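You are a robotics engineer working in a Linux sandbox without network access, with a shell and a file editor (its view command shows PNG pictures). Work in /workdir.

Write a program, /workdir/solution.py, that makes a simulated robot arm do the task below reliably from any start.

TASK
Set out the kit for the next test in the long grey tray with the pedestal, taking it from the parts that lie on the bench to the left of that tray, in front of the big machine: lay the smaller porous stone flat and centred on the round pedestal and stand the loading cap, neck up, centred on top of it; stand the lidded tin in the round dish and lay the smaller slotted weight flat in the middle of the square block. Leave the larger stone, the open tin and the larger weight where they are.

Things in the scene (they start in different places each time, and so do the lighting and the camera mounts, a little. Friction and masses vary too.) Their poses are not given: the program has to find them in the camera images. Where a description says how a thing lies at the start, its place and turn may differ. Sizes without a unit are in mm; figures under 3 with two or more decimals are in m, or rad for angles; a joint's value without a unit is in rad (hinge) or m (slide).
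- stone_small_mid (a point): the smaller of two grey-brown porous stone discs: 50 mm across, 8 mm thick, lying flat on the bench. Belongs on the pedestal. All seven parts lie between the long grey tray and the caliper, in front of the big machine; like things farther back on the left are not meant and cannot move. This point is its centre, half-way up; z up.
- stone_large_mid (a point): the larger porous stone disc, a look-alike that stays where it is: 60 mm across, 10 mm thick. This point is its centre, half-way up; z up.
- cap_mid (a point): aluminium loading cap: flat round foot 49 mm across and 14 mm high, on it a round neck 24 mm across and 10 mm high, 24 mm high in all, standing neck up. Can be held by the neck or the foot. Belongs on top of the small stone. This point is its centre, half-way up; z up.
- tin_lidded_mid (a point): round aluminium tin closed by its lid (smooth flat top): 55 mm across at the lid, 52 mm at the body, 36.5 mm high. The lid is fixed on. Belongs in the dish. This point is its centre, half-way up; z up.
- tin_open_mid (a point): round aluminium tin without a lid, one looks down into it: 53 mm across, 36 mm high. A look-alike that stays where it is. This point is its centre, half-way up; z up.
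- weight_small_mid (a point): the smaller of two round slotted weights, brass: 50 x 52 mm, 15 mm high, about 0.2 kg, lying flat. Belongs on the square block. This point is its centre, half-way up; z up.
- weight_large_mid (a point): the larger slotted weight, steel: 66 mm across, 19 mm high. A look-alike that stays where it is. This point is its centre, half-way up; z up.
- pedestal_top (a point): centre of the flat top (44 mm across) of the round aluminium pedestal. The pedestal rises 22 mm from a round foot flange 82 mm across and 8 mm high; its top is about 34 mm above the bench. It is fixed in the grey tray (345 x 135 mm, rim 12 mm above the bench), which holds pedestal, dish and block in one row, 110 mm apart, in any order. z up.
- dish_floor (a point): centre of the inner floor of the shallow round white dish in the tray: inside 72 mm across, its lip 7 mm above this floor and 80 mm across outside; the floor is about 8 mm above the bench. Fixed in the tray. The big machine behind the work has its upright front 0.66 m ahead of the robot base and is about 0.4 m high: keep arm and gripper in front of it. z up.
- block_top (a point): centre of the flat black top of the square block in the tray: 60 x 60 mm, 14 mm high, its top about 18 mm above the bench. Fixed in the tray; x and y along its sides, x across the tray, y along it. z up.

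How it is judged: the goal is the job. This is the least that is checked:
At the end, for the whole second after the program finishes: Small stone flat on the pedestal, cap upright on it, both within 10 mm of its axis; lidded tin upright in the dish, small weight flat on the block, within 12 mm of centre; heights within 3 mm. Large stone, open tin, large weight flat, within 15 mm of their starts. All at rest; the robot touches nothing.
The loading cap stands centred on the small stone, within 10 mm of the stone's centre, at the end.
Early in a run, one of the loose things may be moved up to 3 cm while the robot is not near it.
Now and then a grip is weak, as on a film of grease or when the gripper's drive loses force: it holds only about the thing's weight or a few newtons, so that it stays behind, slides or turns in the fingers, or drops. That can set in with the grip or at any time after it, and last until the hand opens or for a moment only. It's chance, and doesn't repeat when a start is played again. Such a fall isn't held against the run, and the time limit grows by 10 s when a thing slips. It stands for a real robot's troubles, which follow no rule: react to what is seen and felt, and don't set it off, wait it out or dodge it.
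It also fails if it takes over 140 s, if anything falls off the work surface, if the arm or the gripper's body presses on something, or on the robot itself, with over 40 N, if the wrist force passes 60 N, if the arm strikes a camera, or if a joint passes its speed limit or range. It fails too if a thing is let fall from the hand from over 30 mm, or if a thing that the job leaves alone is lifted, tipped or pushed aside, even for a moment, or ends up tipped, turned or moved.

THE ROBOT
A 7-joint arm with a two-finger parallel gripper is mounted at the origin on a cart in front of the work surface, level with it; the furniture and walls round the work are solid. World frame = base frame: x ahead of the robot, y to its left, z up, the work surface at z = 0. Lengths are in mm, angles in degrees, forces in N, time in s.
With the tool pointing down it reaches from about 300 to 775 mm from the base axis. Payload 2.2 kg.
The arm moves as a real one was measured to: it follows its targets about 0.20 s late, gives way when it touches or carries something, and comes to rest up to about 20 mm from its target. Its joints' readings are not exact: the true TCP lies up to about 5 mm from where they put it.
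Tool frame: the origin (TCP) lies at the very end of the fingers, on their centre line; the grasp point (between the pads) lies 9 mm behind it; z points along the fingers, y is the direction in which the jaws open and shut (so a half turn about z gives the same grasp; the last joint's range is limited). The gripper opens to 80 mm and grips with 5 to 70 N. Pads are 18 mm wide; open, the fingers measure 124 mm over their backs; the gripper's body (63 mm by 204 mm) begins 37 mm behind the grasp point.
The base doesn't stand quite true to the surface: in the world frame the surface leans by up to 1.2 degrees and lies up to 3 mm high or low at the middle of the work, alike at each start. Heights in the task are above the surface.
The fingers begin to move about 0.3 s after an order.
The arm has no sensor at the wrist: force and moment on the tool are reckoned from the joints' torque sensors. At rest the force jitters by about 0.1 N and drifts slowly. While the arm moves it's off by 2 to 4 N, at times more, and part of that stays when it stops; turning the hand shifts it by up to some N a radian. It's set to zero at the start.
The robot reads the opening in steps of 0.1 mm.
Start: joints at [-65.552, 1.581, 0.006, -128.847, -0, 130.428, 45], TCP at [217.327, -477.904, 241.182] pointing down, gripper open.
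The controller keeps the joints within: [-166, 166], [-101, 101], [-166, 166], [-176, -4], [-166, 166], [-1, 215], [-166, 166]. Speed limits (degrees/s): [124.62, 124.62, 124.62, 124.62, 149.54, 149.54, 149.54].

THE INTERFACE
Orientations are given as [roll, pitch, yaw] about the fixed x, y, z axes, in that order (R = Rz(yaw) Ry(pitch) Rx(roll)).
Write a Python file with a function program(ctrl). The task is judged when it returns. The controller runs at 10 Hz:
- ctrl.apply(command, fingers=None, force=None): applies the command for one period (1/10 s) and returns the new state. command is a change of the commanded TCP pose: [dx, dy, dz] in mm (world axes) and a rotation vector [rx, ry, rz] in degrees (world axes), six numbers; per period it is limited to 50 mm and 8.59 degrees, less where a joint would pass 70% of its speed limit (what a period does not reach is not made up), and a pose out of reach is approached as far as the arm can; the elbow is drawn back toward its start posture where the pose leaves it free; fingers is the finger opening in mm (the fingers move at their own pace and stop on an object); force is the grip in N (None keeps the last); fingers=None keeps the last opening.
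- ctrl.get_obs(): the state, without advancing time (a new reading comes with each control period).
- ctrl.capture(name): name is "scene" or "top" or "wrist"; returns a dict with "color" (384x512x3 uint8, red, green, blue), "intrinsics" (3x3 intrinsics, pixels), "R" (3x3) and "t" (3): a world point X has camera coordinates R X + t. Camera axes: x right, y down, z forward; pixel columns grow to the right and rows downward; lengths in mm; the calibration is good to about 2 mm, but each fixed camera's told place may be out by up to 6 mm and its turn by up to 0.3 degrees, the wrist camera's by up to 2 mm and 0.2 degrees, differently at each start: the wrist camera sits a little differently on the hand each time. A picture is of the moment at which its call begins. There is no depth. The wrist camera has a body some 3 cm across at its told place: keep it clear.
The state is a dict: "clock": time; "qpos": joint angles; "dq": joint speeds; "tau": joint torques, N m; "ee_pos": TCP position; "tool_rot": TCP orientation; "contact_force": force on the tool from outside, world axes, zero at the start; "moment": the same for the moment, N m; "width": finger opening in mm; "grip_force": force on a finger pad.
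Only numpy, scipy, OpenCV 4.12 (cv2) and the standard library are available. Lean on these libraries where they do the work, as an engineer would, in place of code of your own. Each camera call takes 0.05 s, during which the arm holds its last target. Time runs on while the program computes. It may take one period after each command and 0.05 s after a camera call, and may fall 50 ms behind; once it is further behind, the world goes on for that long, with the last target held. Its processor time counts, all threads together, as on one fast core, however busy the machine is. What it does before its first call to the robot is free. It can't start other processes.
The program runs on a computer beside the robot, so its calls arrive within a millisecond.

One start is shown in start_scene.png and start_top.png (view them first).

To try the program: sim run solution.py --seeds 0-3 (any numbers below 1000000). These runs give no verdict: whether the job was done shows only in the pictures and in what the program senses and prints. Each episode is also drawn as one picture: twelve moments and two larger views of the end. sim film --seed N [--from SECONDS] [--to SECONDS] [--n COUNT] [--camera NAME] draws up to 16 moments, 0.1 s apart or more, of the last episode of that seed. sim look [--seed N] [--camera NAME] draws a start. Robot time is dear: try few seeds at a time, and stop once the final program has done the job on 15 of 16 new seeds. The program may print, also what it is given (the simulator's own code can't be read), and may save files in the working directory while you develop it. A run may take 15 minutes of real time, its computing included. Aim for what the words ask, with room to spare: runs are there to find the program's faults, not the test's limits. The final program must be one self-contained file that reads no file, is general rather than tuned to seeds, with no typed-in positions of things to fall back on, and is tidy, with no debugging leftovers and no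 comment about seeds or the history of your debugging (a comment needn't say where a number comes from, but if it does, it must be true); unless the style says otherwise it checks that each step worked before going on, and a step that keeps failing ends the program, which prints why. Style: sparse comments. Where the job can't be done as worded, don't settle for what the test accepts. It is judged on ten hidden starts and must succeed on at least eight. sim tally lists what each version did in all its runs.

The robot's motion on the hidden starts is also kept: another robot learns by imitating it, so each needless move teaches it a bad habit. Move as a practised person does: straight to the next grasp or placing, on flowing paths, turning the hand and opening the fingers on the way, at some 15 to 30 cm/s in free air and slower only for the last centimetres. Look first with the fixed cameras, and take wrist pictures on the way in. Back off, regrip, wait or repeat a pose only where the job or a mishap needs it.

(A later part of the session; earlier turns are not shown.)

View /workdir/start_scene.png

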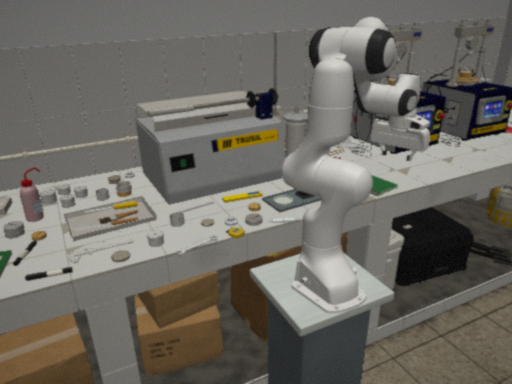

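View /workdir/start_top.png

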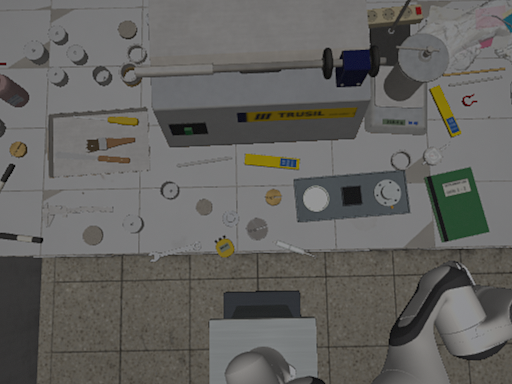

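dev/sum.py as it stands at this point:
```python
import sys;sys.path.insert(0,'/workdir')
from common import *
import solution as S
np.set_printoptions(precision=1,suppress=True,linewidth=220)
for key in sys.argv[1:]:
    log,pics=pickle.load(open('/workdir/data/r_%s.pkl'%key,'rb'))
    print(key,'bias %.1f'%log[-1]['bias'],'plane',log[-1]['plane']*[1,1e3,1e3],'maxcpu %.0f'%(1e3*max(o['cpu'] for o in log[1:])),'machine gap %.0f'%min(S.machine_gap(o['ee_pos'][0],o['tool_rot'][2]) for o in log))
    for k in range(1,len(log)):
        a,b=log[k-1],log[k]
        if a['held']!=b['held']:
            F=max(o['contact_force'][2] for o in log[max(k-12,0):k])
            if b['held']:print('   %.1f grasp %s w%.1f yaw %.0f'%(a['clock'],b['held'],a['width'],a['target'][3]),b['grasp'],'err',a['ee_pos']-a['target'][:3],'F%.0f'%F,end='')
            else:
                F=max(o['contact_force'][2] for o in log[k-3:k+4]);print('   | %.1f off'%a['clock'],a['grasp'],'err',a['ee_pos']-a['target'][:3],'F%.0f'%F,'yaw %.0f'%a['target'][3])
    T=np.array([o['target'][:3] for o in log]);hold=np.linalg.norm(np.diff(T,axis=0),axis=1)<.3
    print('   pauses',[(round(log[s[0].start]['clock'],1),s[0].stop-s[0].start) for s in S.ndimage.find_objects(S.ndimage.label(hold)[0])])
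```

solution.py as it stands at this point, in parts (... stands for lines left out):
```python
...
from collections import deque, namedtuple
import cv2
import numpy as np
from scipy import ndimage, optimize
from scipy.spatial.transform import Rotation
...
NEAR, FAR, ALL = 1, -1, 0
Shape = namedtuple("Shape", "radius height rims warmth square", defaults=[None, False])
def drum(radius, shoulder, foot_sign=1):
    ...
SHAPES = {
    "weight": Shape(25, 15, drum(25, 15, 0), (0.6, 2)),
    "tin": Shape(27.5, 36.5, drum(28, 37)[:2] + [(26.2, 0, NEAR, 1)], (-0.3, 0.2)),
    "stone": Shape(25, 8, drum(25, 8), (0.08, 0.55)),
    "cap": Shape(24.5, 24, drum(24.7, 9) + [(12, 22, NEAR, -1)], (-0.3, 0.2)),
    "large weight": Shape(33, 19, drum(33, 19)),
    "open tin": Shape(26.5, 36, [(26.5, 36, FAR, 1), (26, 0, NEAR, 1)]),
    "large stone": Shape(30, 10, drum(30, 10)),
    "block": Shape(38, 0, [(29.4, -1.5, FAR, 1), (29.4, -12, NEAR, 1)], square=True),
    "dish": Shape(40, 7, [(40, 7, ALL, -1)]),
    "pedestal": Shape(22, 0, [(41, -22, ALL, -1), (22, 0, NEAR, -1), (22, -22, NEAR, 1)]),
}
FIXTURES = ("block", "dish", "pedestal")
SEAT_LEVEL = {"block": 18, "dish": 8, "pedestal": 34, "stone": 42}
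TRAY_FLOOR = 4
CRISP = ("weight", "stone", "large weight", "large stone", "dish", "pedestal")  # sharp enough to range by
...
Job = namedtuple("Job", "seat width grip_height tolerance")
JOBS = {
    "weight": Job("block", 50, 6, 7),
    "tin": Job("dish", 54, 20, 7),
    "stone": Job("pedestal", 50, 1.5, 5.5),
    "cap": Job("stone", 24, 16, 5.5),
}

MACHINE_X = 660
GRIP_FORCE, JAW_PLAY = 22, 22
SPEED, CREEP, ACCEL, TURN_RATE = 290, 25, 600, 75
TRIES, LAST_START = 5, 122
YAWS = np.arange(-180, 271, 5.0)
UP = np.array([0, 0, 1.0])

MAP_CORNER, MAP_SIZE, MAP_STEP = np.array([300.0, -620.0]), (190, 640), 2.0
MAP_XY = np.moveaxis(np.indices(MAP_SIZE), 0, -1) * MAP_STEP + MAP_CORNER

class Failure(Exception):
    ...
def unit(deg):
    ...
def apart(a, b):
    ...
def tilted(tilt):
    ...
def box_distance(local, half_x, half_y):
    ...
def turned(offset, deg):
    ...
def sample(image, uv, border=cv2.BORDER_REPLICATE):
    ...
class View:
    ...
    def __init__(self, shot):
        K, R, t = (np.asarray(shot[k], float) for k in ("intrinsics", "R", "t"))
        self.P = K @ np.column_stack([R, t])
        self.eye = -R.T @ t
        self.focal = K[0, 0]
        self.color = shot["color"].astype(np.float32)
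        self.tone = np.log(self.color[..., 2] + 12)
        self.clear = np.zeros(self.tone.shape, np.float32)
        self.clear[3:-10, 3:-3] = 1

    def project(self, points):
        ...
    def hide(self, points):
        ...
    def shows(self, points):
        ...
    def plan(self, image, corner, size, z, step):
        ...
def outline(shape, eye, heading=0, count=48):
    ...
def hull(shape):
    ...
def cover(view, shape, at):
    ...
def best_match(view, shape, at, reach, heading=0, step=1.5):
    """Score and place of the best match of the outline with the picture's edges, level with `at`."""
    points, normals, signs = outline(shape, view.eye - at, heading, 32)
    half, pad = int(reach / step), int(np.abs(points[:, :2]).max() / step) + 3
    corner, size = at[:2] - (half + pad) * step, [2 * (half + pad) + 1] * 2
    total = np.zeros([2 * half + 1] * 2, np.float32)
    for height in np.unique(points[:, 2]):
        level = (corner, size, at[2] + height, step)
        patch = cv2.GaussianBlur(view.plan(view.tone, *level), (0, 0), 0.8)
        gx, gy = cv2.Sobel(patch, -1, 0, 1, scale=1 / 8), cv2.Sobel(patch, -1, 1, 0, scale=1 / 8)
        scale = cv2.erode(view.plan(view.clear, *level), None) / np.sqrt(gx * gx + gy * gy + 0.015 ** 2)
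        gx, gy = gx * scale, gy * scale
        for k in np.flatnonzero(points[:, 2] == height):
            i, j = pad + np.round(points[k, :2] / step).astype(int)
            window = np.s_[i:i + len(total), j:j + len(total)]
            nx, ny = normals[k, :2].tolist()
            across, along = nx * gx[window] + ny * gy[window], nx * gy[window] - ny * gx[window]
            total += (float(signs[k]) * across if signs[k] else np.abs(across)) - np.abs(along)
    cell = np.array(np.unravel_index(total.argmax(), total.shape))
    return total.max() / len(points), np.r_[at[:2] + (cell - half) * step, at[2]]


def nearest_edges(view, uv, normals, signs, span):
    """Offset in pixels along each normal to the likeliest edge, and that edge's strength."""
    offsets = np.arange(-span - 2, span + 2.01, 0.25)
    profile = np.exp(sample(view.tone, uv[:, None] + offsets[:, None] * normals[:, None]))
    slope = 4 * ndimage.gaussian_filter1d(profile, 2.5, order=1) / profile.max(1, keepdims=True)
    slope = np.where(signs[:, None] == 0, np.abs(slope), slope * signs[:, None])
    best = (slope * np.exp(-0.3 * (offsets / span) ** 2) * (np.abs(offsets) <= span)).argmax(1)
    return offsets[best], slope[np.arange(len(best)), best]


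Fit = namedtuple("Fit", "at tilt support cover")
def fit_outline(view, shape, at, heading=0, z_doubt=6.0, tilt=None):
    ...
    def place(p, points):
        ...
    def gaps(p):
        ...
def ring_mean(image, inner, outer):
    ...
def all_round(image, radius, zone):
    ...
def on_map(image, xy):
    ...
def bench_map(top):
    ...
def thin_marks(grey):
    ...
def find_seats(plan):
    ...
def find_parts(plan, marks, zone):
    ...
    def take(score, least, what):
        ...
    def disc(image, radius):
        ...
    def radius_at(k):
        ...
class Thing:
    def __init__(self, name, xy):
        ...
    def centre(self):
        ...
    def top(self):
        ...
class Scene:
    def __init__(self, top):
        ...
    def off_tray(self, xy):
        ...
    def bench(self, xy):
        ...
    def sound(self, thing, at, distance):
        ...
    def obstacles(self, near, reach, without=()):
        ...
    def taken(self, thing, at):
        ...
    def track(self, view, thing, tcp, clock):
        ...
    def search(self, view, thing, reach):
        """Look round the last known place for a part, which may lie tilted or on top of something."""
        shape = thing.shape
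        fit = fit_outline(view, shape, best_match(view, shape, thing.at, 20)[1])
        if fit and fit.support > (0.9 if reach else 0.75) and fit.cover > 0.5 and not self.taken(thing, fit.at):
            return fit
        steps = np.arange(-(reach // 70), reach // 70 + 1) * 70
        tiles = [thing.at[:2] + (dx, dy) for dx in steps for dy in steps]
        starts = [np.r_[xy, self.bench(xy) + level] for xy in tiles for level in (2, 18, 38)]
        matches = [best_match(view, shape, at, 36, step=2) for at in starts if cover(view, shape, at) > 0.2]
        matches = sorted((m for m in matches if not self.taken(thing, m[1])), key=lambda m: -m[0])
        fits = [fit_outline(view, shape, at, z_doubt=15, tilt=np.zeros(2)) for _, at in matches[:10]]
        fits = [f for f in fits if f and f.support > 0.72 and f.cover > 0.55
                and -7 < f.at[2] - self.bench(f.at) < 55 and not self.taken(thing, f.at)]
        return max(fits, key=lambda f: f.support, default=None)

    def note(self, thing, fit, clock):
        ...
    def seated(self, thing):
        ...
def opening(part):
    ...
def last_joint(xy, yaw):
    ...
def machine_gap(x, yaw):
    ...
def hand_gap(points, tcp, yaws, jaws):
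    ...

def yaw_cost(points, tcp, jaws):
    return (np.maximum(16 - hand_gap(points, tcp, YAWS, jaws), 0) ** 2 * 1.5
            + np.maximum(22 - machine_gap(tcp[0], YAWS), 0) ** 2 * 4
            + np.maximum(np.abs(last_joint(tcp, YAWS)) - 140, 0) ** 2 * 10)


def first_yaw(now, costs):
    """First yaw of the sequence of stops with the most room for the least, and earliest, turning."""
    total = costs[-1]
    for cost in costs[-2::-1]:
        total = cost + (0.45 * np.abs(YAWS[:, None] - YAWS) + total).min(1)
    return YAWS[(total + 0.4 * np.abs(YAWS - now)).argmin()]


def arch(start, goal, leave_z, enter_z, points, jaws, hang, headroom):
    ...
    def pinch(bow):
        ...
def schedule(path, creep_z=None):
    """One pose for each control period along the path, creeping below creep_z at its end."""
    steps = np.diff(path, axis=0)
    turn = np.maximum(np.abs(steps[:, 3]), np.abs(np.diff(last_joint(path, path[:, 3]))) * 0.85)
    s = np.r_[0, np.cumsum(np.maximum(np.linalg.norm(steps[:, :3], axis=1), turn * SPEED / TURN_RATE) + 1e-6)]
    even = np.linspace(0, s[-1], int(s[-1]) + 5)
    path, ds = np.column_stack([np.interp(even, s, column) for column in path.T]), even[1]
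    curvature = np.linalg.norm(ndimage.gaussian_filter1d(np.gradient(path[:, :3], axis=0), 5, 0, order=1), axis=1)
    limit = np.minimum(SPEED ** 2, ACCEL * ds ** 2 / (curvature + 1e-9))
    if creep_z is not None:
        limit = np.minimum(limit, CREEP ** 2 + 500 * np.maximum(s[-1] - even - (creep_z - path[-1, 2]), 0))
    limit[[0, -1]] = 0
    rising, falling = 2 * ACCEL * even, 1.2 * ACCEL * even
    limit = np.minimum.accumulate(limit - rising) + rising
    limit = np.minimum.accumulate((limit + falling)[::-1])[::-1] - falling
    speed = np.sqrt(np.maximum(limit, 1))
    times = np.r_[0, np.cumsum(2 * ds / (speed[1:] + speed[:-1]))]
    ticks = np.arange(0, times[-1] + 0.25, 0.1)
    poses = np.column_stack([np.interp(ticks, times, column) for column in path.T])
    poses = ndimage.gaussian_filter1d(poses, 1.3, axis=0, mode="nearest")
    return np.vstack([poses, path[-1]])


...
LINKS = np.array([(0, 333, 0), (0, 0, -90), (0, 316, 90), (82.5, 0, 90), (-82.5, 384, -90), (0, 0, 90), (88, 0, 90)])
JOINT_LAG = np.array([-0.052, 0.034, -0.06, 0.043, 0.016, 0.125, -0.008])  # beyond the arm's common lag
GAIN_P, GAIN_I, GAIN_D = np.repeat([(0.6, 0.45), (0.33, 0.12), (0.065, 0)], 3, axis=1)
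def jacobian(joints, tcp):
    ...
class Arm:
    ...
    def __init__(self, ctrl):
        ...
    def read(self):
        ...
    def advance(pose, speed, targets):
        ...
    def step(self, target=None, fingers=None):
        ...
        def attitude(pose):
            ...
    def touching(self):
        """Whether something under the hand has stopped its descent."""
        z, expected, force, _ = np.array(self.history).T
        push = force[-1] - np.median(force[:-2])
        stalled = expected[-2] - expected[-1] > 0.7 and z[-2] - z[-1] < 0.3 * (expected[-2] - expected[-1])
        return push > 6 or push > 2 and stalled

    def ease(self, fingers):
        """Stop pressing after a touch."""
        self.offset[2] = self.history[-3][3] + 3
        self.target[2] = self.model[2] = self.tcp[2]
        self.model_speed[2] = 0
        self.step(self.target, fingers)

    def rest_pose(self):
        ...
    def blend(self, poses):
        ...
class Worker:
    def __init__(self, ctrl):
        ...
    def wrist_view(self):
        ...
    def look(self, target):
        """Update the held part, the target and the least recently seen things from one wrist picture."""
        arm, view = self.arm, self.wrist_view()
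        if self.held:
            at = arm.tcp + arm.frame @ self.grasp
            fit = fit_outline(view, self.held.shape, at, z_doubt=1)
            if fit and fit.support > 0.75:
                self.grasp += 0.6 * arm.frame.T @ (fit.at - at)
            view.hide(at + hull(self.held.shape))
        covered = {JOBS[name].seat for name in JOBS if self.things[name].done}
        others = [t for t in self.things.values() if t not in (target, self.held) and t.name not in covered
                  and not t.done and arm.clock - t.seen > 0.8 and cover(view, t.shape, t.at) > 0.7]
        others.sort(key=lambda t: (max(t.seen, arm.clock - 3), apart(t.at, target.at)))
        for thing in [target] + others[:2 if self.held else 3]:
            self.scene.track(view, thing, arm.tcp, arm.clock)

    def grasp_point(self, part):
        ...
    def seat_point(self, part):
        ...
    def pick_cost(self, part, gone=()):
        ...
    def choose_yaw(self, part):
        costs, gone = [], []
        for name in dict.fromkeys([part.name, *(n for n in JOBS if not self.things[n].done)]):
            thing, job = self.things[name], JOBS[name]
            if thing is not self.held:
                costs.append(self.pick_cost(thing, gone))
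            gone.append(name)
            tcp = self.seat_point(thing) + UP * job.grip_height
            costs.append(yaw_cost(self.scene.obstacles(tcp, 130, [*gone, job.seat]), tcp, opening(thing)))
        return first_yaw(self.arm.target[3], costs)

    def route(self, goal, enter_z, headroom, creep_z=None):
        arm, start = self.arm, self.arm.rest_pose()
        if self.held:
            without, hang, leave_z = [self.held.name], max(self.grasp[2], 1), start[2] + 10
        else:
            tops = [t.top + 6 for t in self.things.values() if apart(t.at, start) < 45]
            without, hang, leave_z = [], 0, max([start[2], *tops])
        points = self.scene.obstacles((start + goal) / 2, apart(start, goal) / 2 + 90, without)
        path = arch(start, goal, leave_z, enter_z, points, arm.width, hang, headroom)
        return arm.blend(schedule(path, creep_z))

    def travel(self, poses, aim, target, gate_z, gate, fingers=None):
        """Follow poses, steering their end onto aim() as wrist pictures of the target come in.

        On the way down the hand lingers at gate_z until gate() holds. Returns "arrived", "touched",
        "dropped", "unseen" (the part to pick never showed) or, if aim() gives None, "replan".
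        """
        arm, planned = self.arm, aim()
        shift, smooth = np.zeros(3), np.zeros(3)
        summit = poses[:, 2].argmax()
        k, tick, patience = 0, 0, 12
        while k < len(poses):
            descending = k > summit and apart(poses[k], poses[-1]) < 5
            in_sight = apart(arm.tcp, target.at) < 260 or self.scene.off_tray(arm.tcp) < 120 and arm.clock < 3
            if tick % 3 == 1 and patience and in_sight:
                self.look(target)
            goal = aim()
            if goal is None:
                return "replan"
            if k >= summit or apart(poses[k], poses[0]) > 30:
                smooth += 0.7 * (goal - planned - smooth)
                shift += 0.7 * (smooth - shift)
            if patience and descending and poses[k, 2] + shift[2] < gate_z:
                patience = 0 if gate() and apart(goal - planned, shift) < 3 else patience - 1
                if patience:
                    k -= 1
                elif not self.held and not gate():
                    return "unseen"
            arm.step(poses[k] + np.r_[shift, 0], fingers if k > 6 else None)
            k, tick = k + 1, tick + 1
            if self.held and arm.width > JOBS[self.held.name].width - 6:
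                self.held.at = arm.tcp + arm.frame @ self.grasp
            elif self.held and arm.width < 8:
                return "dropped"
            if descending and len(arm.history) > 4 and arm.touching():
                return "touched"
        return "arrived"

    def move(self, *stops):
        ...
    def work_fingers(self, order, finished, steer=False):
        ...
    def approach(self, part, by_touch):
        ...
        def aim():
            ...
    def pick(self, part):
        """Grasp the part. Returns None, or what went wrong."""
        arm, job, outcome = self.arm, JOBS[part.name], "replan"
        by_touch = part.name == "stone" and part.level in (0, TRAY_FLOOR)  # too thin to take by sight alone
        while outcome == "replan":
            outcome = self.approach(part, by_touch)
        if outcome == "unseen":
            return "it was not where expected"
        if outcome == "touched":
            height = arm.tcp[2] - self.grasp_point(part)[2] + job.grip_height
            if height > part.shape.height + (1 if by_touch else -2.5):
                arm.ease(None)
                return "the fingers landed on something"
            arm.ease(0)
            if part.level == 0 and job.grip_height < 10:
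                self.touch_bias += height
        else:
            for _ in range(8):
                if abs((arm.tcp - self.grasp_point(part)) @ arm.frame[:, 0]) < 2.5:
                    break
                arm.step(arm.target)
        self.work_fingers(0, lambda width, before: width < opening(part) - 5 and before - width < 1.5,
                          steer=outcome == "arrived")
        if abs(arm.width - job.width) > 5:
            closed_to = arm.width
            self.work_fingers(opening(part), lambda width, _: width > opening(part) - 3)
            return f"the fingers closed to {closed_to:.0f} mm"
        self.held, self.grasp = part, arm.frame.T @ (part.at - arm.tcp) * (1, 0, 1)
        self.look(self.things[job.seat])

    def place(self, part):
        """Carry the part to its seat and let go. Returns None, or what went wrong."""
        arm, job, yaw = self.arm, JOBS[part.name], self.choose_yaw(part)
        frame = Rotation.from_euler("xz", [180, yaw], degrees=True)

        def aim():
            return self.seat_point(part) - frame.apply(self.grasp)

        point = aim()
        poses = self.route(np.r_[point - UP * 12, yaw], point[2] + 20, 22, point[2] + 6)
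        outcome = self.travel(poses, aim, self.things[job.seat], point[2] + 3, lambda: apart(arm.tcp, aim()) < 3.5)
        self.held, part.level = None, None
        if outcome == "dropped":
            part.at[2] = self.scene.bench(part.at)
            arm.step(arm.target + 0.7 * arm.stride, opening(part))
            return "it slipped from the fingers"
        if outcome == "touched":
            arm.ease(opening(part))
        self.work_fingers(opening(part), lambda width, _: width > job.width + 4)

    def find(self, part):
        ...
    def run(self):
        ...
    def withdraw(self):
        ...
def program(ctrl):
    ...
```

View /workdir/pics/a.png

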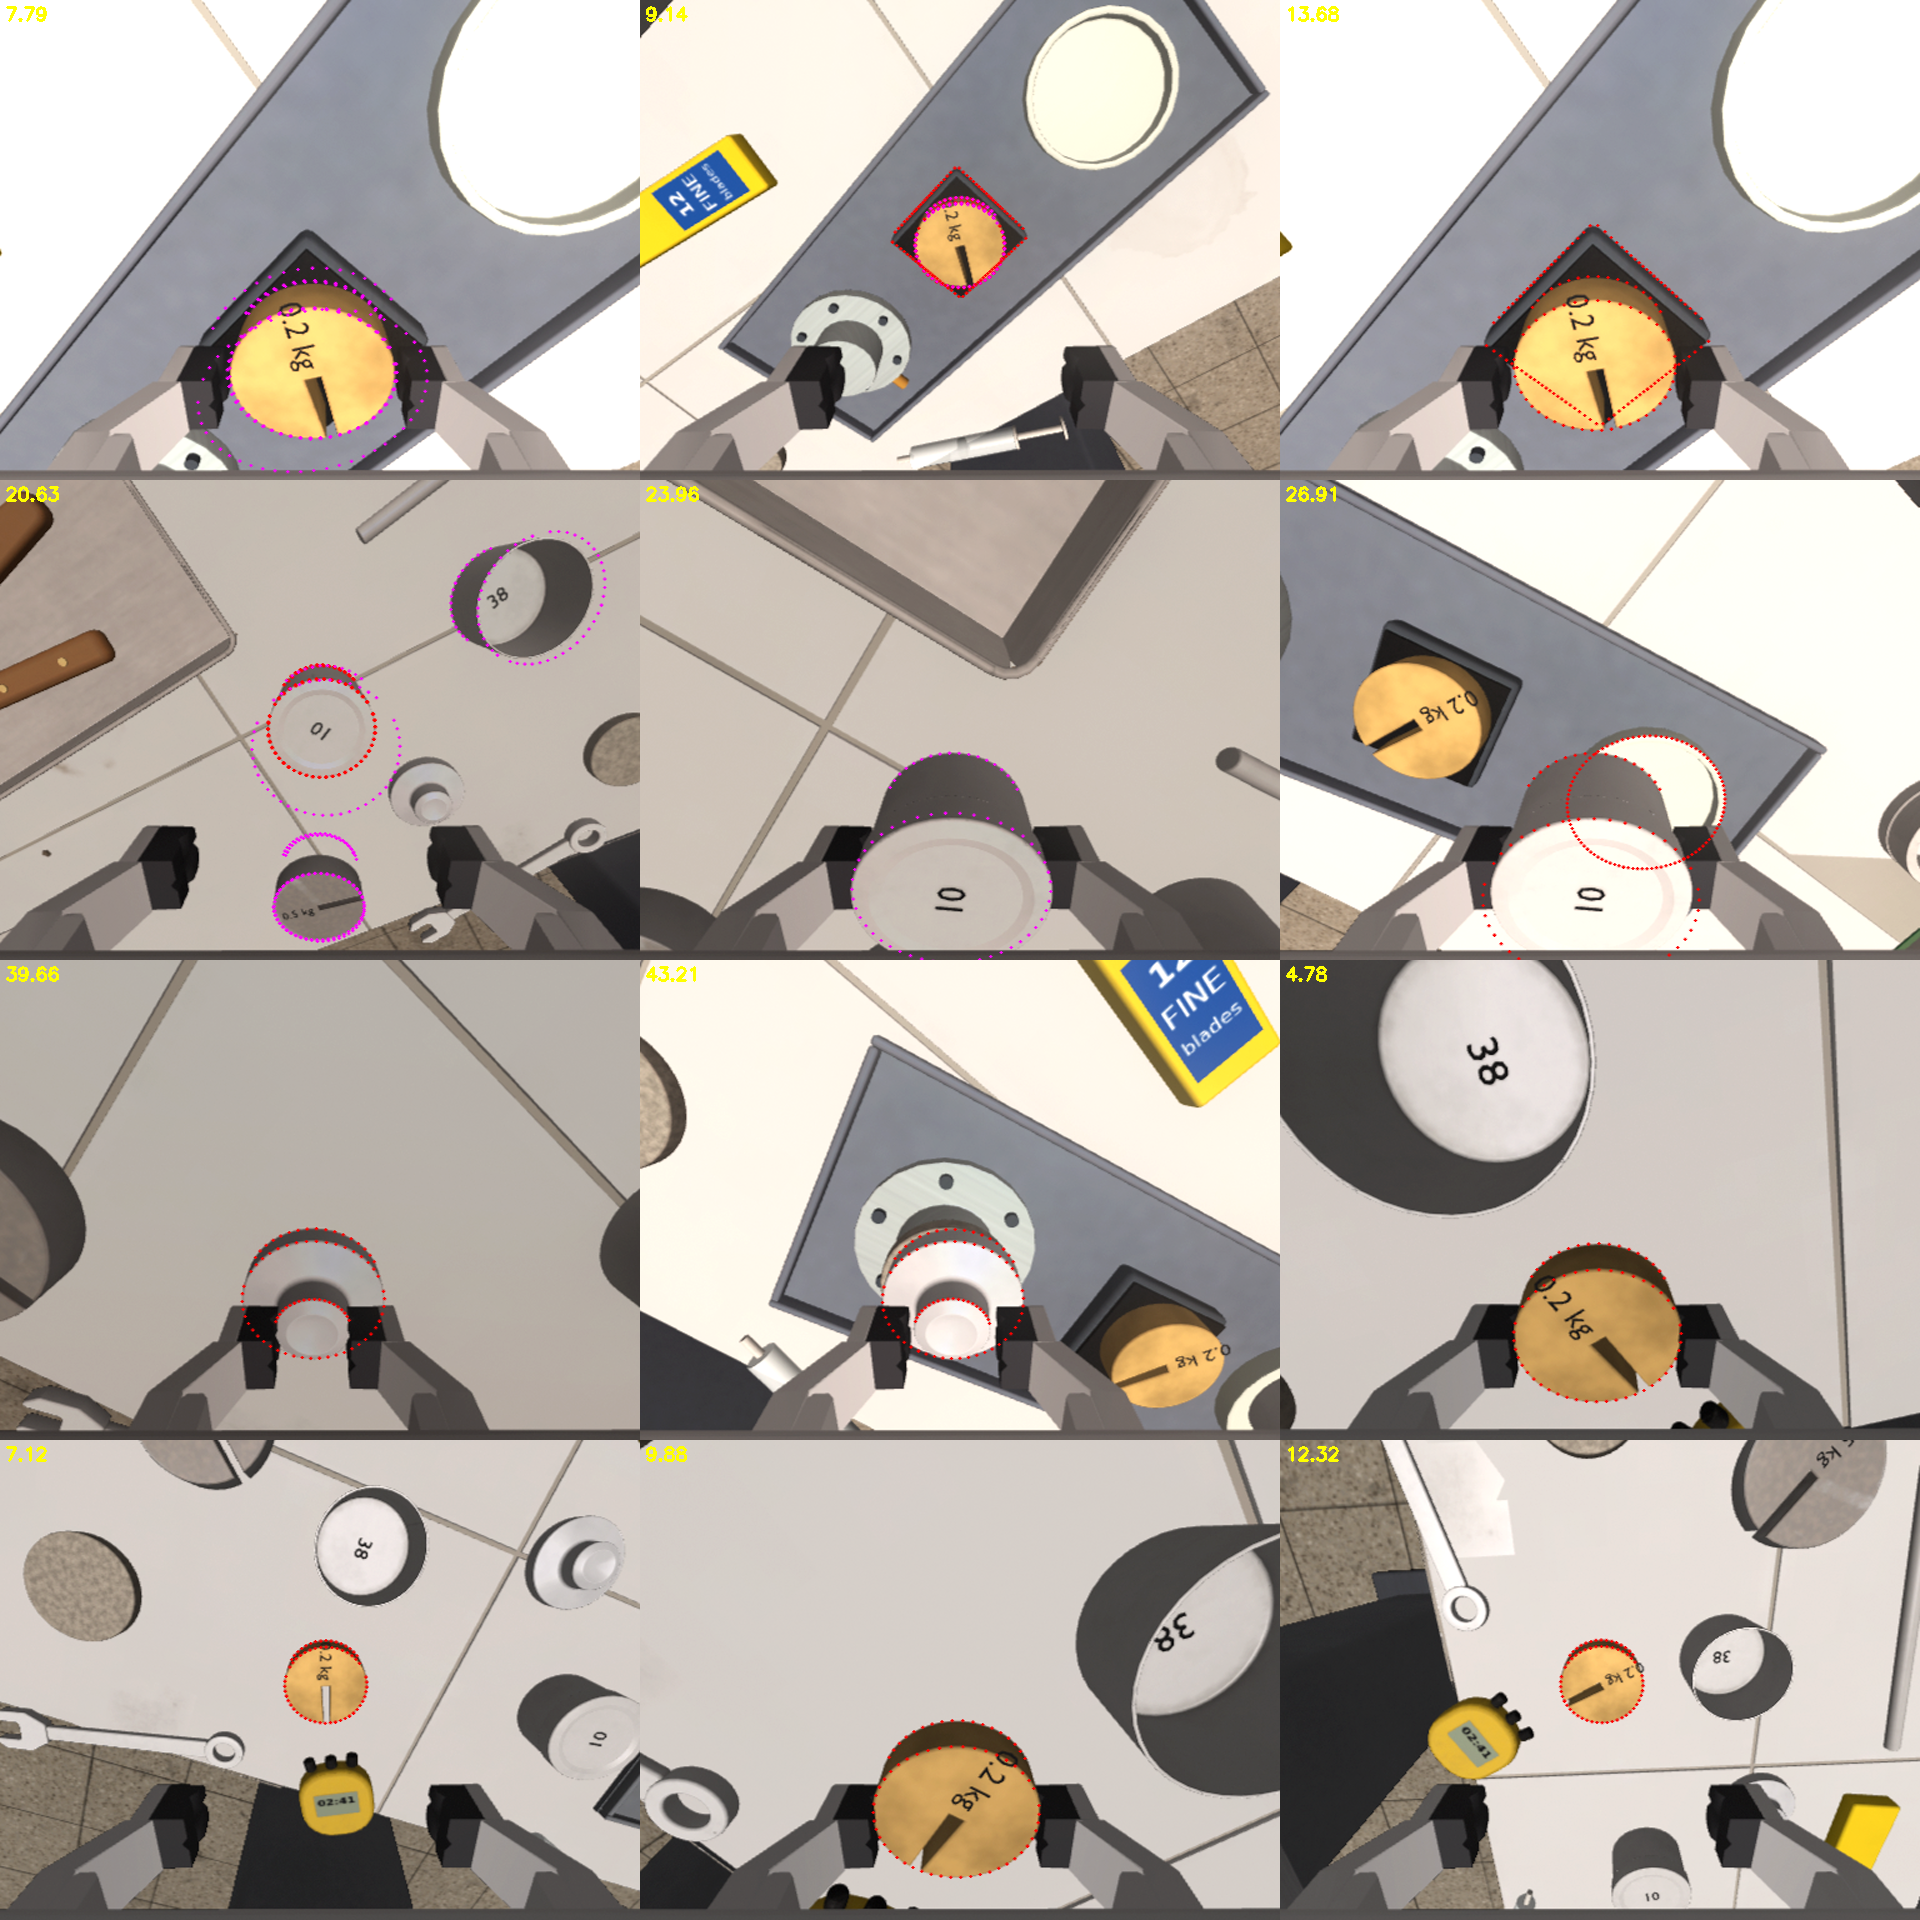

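```bash
cd /workdir; cat > dev/ed.py <<'E'
s=open('/workdir/solution.py').read()
def rep(a,b):
    global s
    assert s.count(a)==1,(s.count(a),a)
    s=s.replace(a,b)
def between(a,b,new):
    global s
    i=s.index(a);j=s.index(b,i) if b else len(s);s=s[:i]+new+s[j:]
def save(): open('/workdir/solution.py','w').write(s)
E
cd dev; python3 - <<'E'
from ed import *
rep('''        self.tone = np.log(self.color[..., 2] + 12)
        self.clear = np.zeros(self.tone.shape, np.float32)''','''        self.clear = np.zeros(self.color.shape[:2], np.float32)''')
rep('''        patch = cv2.GaussianBlur(view.plan(view.tone, *level), (0, 0), 0.8)
        gx, gy = cv2.Sobel(patch, -1, 0, 1, scale=1 / 8), cv2.Sobel(patch, -1, 1, 0, scale=1 / 8)
''','''        patch = cv2.GaussianBlur(np.log(view.plan(view.color, *level) + 12), (0, 0), 0.8)
        gx, gy = cv2.Sobel(patch, -1, 0, 1, scale=1 / 8), cv2.Sobel(patch, -1, 1, 0, scale=1 / 8)
        channel = (gx * gx + gy * gy).argmax(2)[..., None]
        gx, gy = (np.take_along_axis(g, channel, 2)[..., 0] for g in (gx, gy))
''')
rep('''    profile = np.exp(sample(view.tone, uv[:, None] + offsets[:, None] * normals[:, None]))
    slope = 4 * ndimage.gaussian_filter1d(profile, 2.5, order=1) / profile.max(1, keepdims=True)
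    slope = np.where(signs[:, None] == 0, np.abs(slope), slope * signs[:, None])
''','''    profile = sample(view.color, uv[:, None] + offsets[:, None] * normals[:, None]) + 12
    slope = 4 * ndimage.gaussian_filter1d(profile, 2.5, axis=1, order=1) / profile.max(1, keepdims=True)
    slope = np.where(signs[:, None, None] == 0, np.abs(slope), slope * signs[:, None, None]).max(2)
''')
rep('''        fits = [fit_outline(view, shape, at, z_doubt=15, tilt=np.zeros(2)) for _, at in matches[:10]]
''','''        fits = [fit_outline(view, shape, at, 0, 15, tilt) for _, at in matches[:8] for tilt in (None, np.zeros(2))]
''')
rep("key=lambda f: f.support, default=None","key=lambda f: f.support - 0.08 * f.tilt.any(), default=None")
rep("(0.9 if reach else 0.75)","(0.85 if reach else 0.72)")
rep('''def first_yaw(now, costs):
    """First yaw of the sequence of stops with the most room for the least, and earliest, turning."""''','''def first_yaw(now, costs, way):
    """First yaw of the sequence of stops with the most room for the least turning.

    A turn that must come is made at once if the way to the first stop is long enough for it.
    """''')
rep("(total + 0.4 * np.abs(YAWS - now))","(total + (0.4 if way > 200 else 0.7) * np.abs(YAWS - now))")
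rep("        return first_yaw(self.arm.target[3], costs)","""        way = apart(self.arm.tcp, self.seat_point(part) if self.held else part.at)
        return first_yaw(self.arm.target[3], costs, way)""")
rep("    return np.vstack([poses, path[-1]])","    return np.vstack([poses[:1 + (np.abs(poses - path[-1]).max(1) > 1).sum()], path[-1]])")
rep("TRIES, LAST_START = 5, 122","TRIES, LAST_START = 6, 122")
rep('''    def ease(self, fingers):
        """Stop pressing after a touch."""
        self.offset[2] = self.history[-3][3] + 3''','''    def ease(self, fingers, relief=0.5):
        """Stop pressing after a touch."""
        self.offset[2] = self.history[-3][3] + relief''')
rep("arm.ease(0)","arm.ease(0, relief=2.5)")
rep('''            at = arm.tcp + arm.frame @ self.grasp
            fit = fit_outline(view, self.held.shape, at, z_doubt=1)
''','''            at = arm.tcp + arm.frame @ self.grasp
            fit = fit_outline(view, self.held.shape, at, z_doubt=1 if self.held.name in CRISP else 0.02)
''')
rep('''"dropped", "unseen" (the part to pick never showed) or, if aim() gives None, "replan".''','''"weak" (the grip gave way before lift-off), "dropped", "unseen" (the part to pick never
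        showed) or, if aim() gives None, "replan".''')
rep("        arm, planned = self.arm, aim()\n","        arm, planned, start = self.arm, aim(), self.arm.tcp\n")
between("            if self.held and arm.width > JOBS","            if descending and len(arm.history)",'''            if self.held:
                grip, shortfall = arm.obs["grip_force"], JOBS[self.held.name].width - arm.width
                if shortfall > 8 and grip < 0.5:
                    return "dropped"
                if grip < 0.7 * GRIP_FORCE and k <= summit and np.linalg.norm(arm.tcp - start) < 3:
                    return "weak"
                self.held.at = arm.tcp + arm.frame @ self.grasp
''')
rep('''        while outcome == "replan":
''','''        point = self.grasp_point(part)
        if apart(arm.tcp, point) < 6 and abs(arm.tcp[2] - point[2]) < 4 and arm.width > job.width + 3:
            arm.step(np.r_[point[:2], arm.target[2:]])
            outcome = "arrived"
        while outcome == "replan":
''')
rep("        point = aim()\n","        point, picked_at = aim(), arm.target\n")
rep('''        if outcome == "touched":
            arm.ease(opening(part))
        self.work_fingers(opening(part), lambda width, _: width > job.width + 4)
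''','''        if outcome == "weak":
            arm.step(picked_at, opening(part))
        elif outcome == "touched":
            arm.ease(opening(part))
        self.work_fingers(opening(part), lambda width, _: width > job.width + 4, steer=outcome == "weak")
        return "the grip gave way" if outcome == "weak" else None
''')
save()
E
cat >> sum.py <<'E'
    first=log[0]['things'];o=[]
    for n in first:
        if n in S.FIXTURES: continue
        last=[l['things'][n] for l in log]
        k=next((i for i,l in enumerate(log) if l['held']==n),len(log)-1)
        o.append('%s %.0f'%(n,S.apart(last[k-1],first[n])))
    print('   moved',', '.join(o))
    sup={}
    for p in pics:
        for n,a,f in p['fits'][:4]:
            if f and f[3]>.6: sup.setdefault(n,[]).append(f[2])
    print('   support',', '.join('%s %.2f/%.2f'%(n,np.median(v),np.percentile(v,15)) for n,v in sup.items()))
E
cat > go.sh <<'E'
cd /workdir; sim run ${2:-dev/wrap.py} --seeds $1 > out.txt; grep -v -e drawn -e printed: out.txt | sed 's/(forces.*limit)//'; cd dev; python3 sum.py $(grep key ../out.txt | awk '{print $2}')
E
bash go.sh 4-7
```

```text
seed 4: ran (29.64 s, 0.89 s of it while the program computed)
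  peaks : {'wrist_N': 7.89, 'joint_speed': 0.58}
    8.6 s, weight: in place, 1.3 mm from the centre of its seat
    12.3 s, tin: it was not where expected, 539.6 mm from the centre of its seat
    15.7 s, tin: it was not where expected, 538.9 mm from the centre of its seat
    19.0 s, tin: it was not where expected, 538.8 mm from the centre of its seat
    21.3 s, tin: it was not where expected, 539.6 mm from the centre of its seat
    24.7 s, tin: it was not where expected, 538.9 mm from the centre of its seat
    28.0 s, tin: it was not where expected, 538.7 mm from the centre of its seat
    Stopped: the tin is not in place after 6 tries.
    key 508827
seed 5: ran (51.56 s, 0.31 s of it while the program computed)
  peaks : {'wrist_N': 12.08, 'joint_speed': 0.5}
    9.2 s, weight: in place, 0.8 mm from the centre of its seat
    16.2 s, tin: in place, 3.3 mm from the centre of its seat
    23.2 s, stone: in place, 0.7 mm from the centre of its seat
    28.9 s, cap: it slipped from the fingers, 448.8 mm from the centre of its seat
    34.7 s, cap: it was not where expected, 448.9 mm from the centre of its seat
    38.1 s, cap: the fingers closed to 0 mm, 448.8 mm from the centre of its seat
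    41.7 s, cap: the fingers closed to 0 mm, 449.0 mm from the centre of its seat
    45.4 s, cap: the fingers closed to 0 mm, 448.9 mm from the centre of its seat
    49.0 s, cap: the fingers closed to 0 mm, 448.9 mm from the centre of its seat
    Stopped: the cap is not in place after 6 tries.
    key 494352
seed 6: ran (52.21 s, 0.11 s of it while the program computed)
  peaks : {'wrist_N': 8.79, 'joint_speed': 0.31}
    9.8 s, weight: in place, 0.0 mm from the centre of its seat
    17.4 s, tin: in place, 2.8 mm from the centre of its seat
    26.5 s, stone: in place, 1.5 mm from the centre of its seat
    31.3 s, cap: the fingers closed to 0 mm, 458.4 mm from the centre of its seat
    35.0 s, cap: the fingers closed to 0 mm, 471.9 mm from the centre of its seat
    38.6 s, cap: the fingers closed to 0 mm, 455.0 mm from the centre of its seat
    42.3 s, cap: the fingers closed to 0 mm, 468.6 mm from the centre of its seat
    45.9 s, cap: the fingers closed to 0 mm, 451.5 mm from the centre of its seat
    49.6 s, cap: the fingers closed to 0 mm, 465.1 mm from the centre of its seat
    Stopped: the cap is not in place after 6 tries.
    key 481198
seed 7: ran (34.37 s, 0.12 s of it while the program computed)
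  peaks : {'wrist_N': 15.8, 'joint_speed': 0.33}
    8.3 s, weight: in place, 0.2 mm from the centre of its seat
    14.7 s, tin: in place, 1.1 mm from the centre of its seat
    24.7 s, stone: in place, 1.7 mm from the centre of its seat
    31.8 s, cap: in place, 1.9 mm from the centre of its seat
    The kit is set out.
    key 478584
4 run
508827 bias 0.0 plane [-4.4 12.9 -0.4] maxcpu 232 machine gap 13
   4.6 grasp weight w48.8 yaw 55 [ 0.2 -0.2  6.6] err [ 0.  -0.3  0.8] F5   | 8.2 off [-0.2 -0.4  7. ] err [-0.9 -0.1  5.7] F6 yaw 145
   pauses [(3.9, 7), (8.3, 3), (11.0, 11), (13.3, 11), (15.6, 1), (16.7, 11), (20.0, 11), (22.3, 11), (24.6, 1), (25.7, 11)]
   moved weight 9, stone 8, large stone 0, large weight 11, cap 0, tin 9, open tin 7
   support pedestal 0.97/0.97, block 0.99/0.99, stone 0.99/0.98, weight 0.98/0.95, tin 0.58/0.50, large weight 0.95/0.87, open tin 0.98/0.98
494352 bias 3.7 plane [-4.   8.5 15. ] maxcpu 222 machine gap 16
   4.9 grasp weight w48.6 yaw -60 [-0.3  0.1  5.4] err [ 0.1  0.  -0.1] F6   | 8.8 off [-0.4  0.1  5. ] err [-0.9 -0.3  6.5] F12 yaw -70
   13.0 grasp tin w52.3 yaw -70 [-1.   0.  21.1] err [ 1.3 -0.5  1.1] F2   | 15.8 off [-1.   0.  21.1] err [-0.5 -1.5  7.6] F5 yaw -70
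   19.7 grasp stone w49.0 yaw -70 [-1.   0.1  4.5] err [ 0.7 -0.   0.9] F25   | 22.8 off [-1.6  0.1  4.5] err [-0.9 -0.5  5.4] F20 yaw -60
   27.3 grasp cap w22.3 yaw -60 [-1.  -0.1 20.8] err [ 1.1 -0.1  1.1] F2   | 27.8 off [-1.  -0.1 20.8] err [  6.6  14.7 -26.7] F9 yaw -60
   pauses [(4.2, 7), (8.9, 3), (12.3, 7), (15.9, 3), (19.1, 6), (22.9, 3), (26.6, 7), (28.8, 1), (33.4, 11), (36.4, 17), (39.9, 18), (43.7, 17), (47.3, 17)]
   moved weight 3, stone 4, large stone 4, large weight 3, cap 24, tin 2, open tin 3
   support dish 1.00/1.00, pedestal 1.00/1.00, tin 0.73/0.62, large stone 0.98/0.96, stone 0.97/0.92, weight 0.85/0.81, cap 0.77/0.37, block 0.99/0.98, large weight 0.82/0.82, open tin 0.95/0.94
481198 bias 6.5 plane [-1.6  7.3 15.5] maxcpu 35 machine gap 21
   5.6 grasp weight w48.3 yaw -10 [-0.7  0.2  5.2] err [ 0.6  0.1 -0.4] F5   | 9.4 off [-0.6  0.2  4.7] err [-0.4 -0.1  6.1] F5 yaw -5
   13.3 grasp tin w51.1 yaw -5 [-0.4  0.  20.3] err [0.5 0.1 0.3] F3   | 16.9 off [-0.4  0.  20.3] err [-0.8 -0.5  6.1] F6 yaw -30
   22.2 grasp stone w48.5 yaw -30 [-1.5  0.2  6.1] err [ 0.9 -0.7 -0.2] F10   | 26.1 off [-1.5  0.2  5.6] err [ 0.2 -0.9  7.7] F4 yaw -30
   pauses [(4.9, 7), (9.5, 3), (12.5, 8), (17.0, 4), (21.6, 6), (26.2, 3), (29.6, 17), (33.3, 17), (36.9, 17), (40.6, 17), (44.2, 17), (47.9, 17)]
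   moved weight 4, stone 14, large stone 5, large weight 3, cap 14, tin 0, open tin 3
   support open tin 0.92/0.86, block 1.00/0.99, pedestal 1.00/1.00, tin 0.74/0.56, large weight 0.98/0.97, large stone 0.98/0.92, weight 0.96/0.89, stone 0.97/0.92, cap 0.93/0.89, dish 1.00/1.00
478584 bias 3.6 plane [-2.8  1.9 14.9] maxcpu 28 machine gap 22
   4.7 grasp weight w48.3 yaw -25 [ 0.2 -0.6  5.9] err [-0.2 -0.   0.1] F5   | 7.9 off [ 0.2 -1.   5.8] err [-0.5  0.4  5.2] F6 yaw -30
   11.3 grasp tin w52.0 yaw -30 [-0.4  0.  20.6] err [ 0.4 -0.1  0.6] F2   | 14.3 off [-0.7 -0.7 20.6] err [-0.4 -1.2  9. ] F6 yaw -25
   19.8 grasp stone w49.0 yaw -25 [-0.9 -0.6  3.7] err [1.  0.5 0.4] F12   | 24.3 off [-0.9 -1.   3.4] err [0.5 0.2 7.8] F4 yaw -25
   28.2 grasp cap w22.1 yaw -25 [ 0.5 -0.7 20.5] err [-0.3  0.1  1. ] F2   | 31.4 off [ 0.5 -1.1 20.5] err [-0.6 -0.5  5.8] F15 yaw -25
   pauses [(3.9, 8), (8.0, 3), (10.6, 7), (13.5, 1), (14.4, 3), (19.2, 6), (24.4, 3), (27.5, 7), (31.5, 3), (32.9, 1)]
   moved weight 27, stone 7, large stone 8, large weight 6, cap 1, tin 3, open tin 9
   support tin 0.75/0.67, block 0.99/0.94, weight 0.95/0.92, cap 0.88/0.81, large stone 0.98/0.97, dish 1.00/1.00, pedestal 1.00/0.99, large weight 0.96/0.96, stone 0.96/0.90, open tin 1.00/1.00
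```

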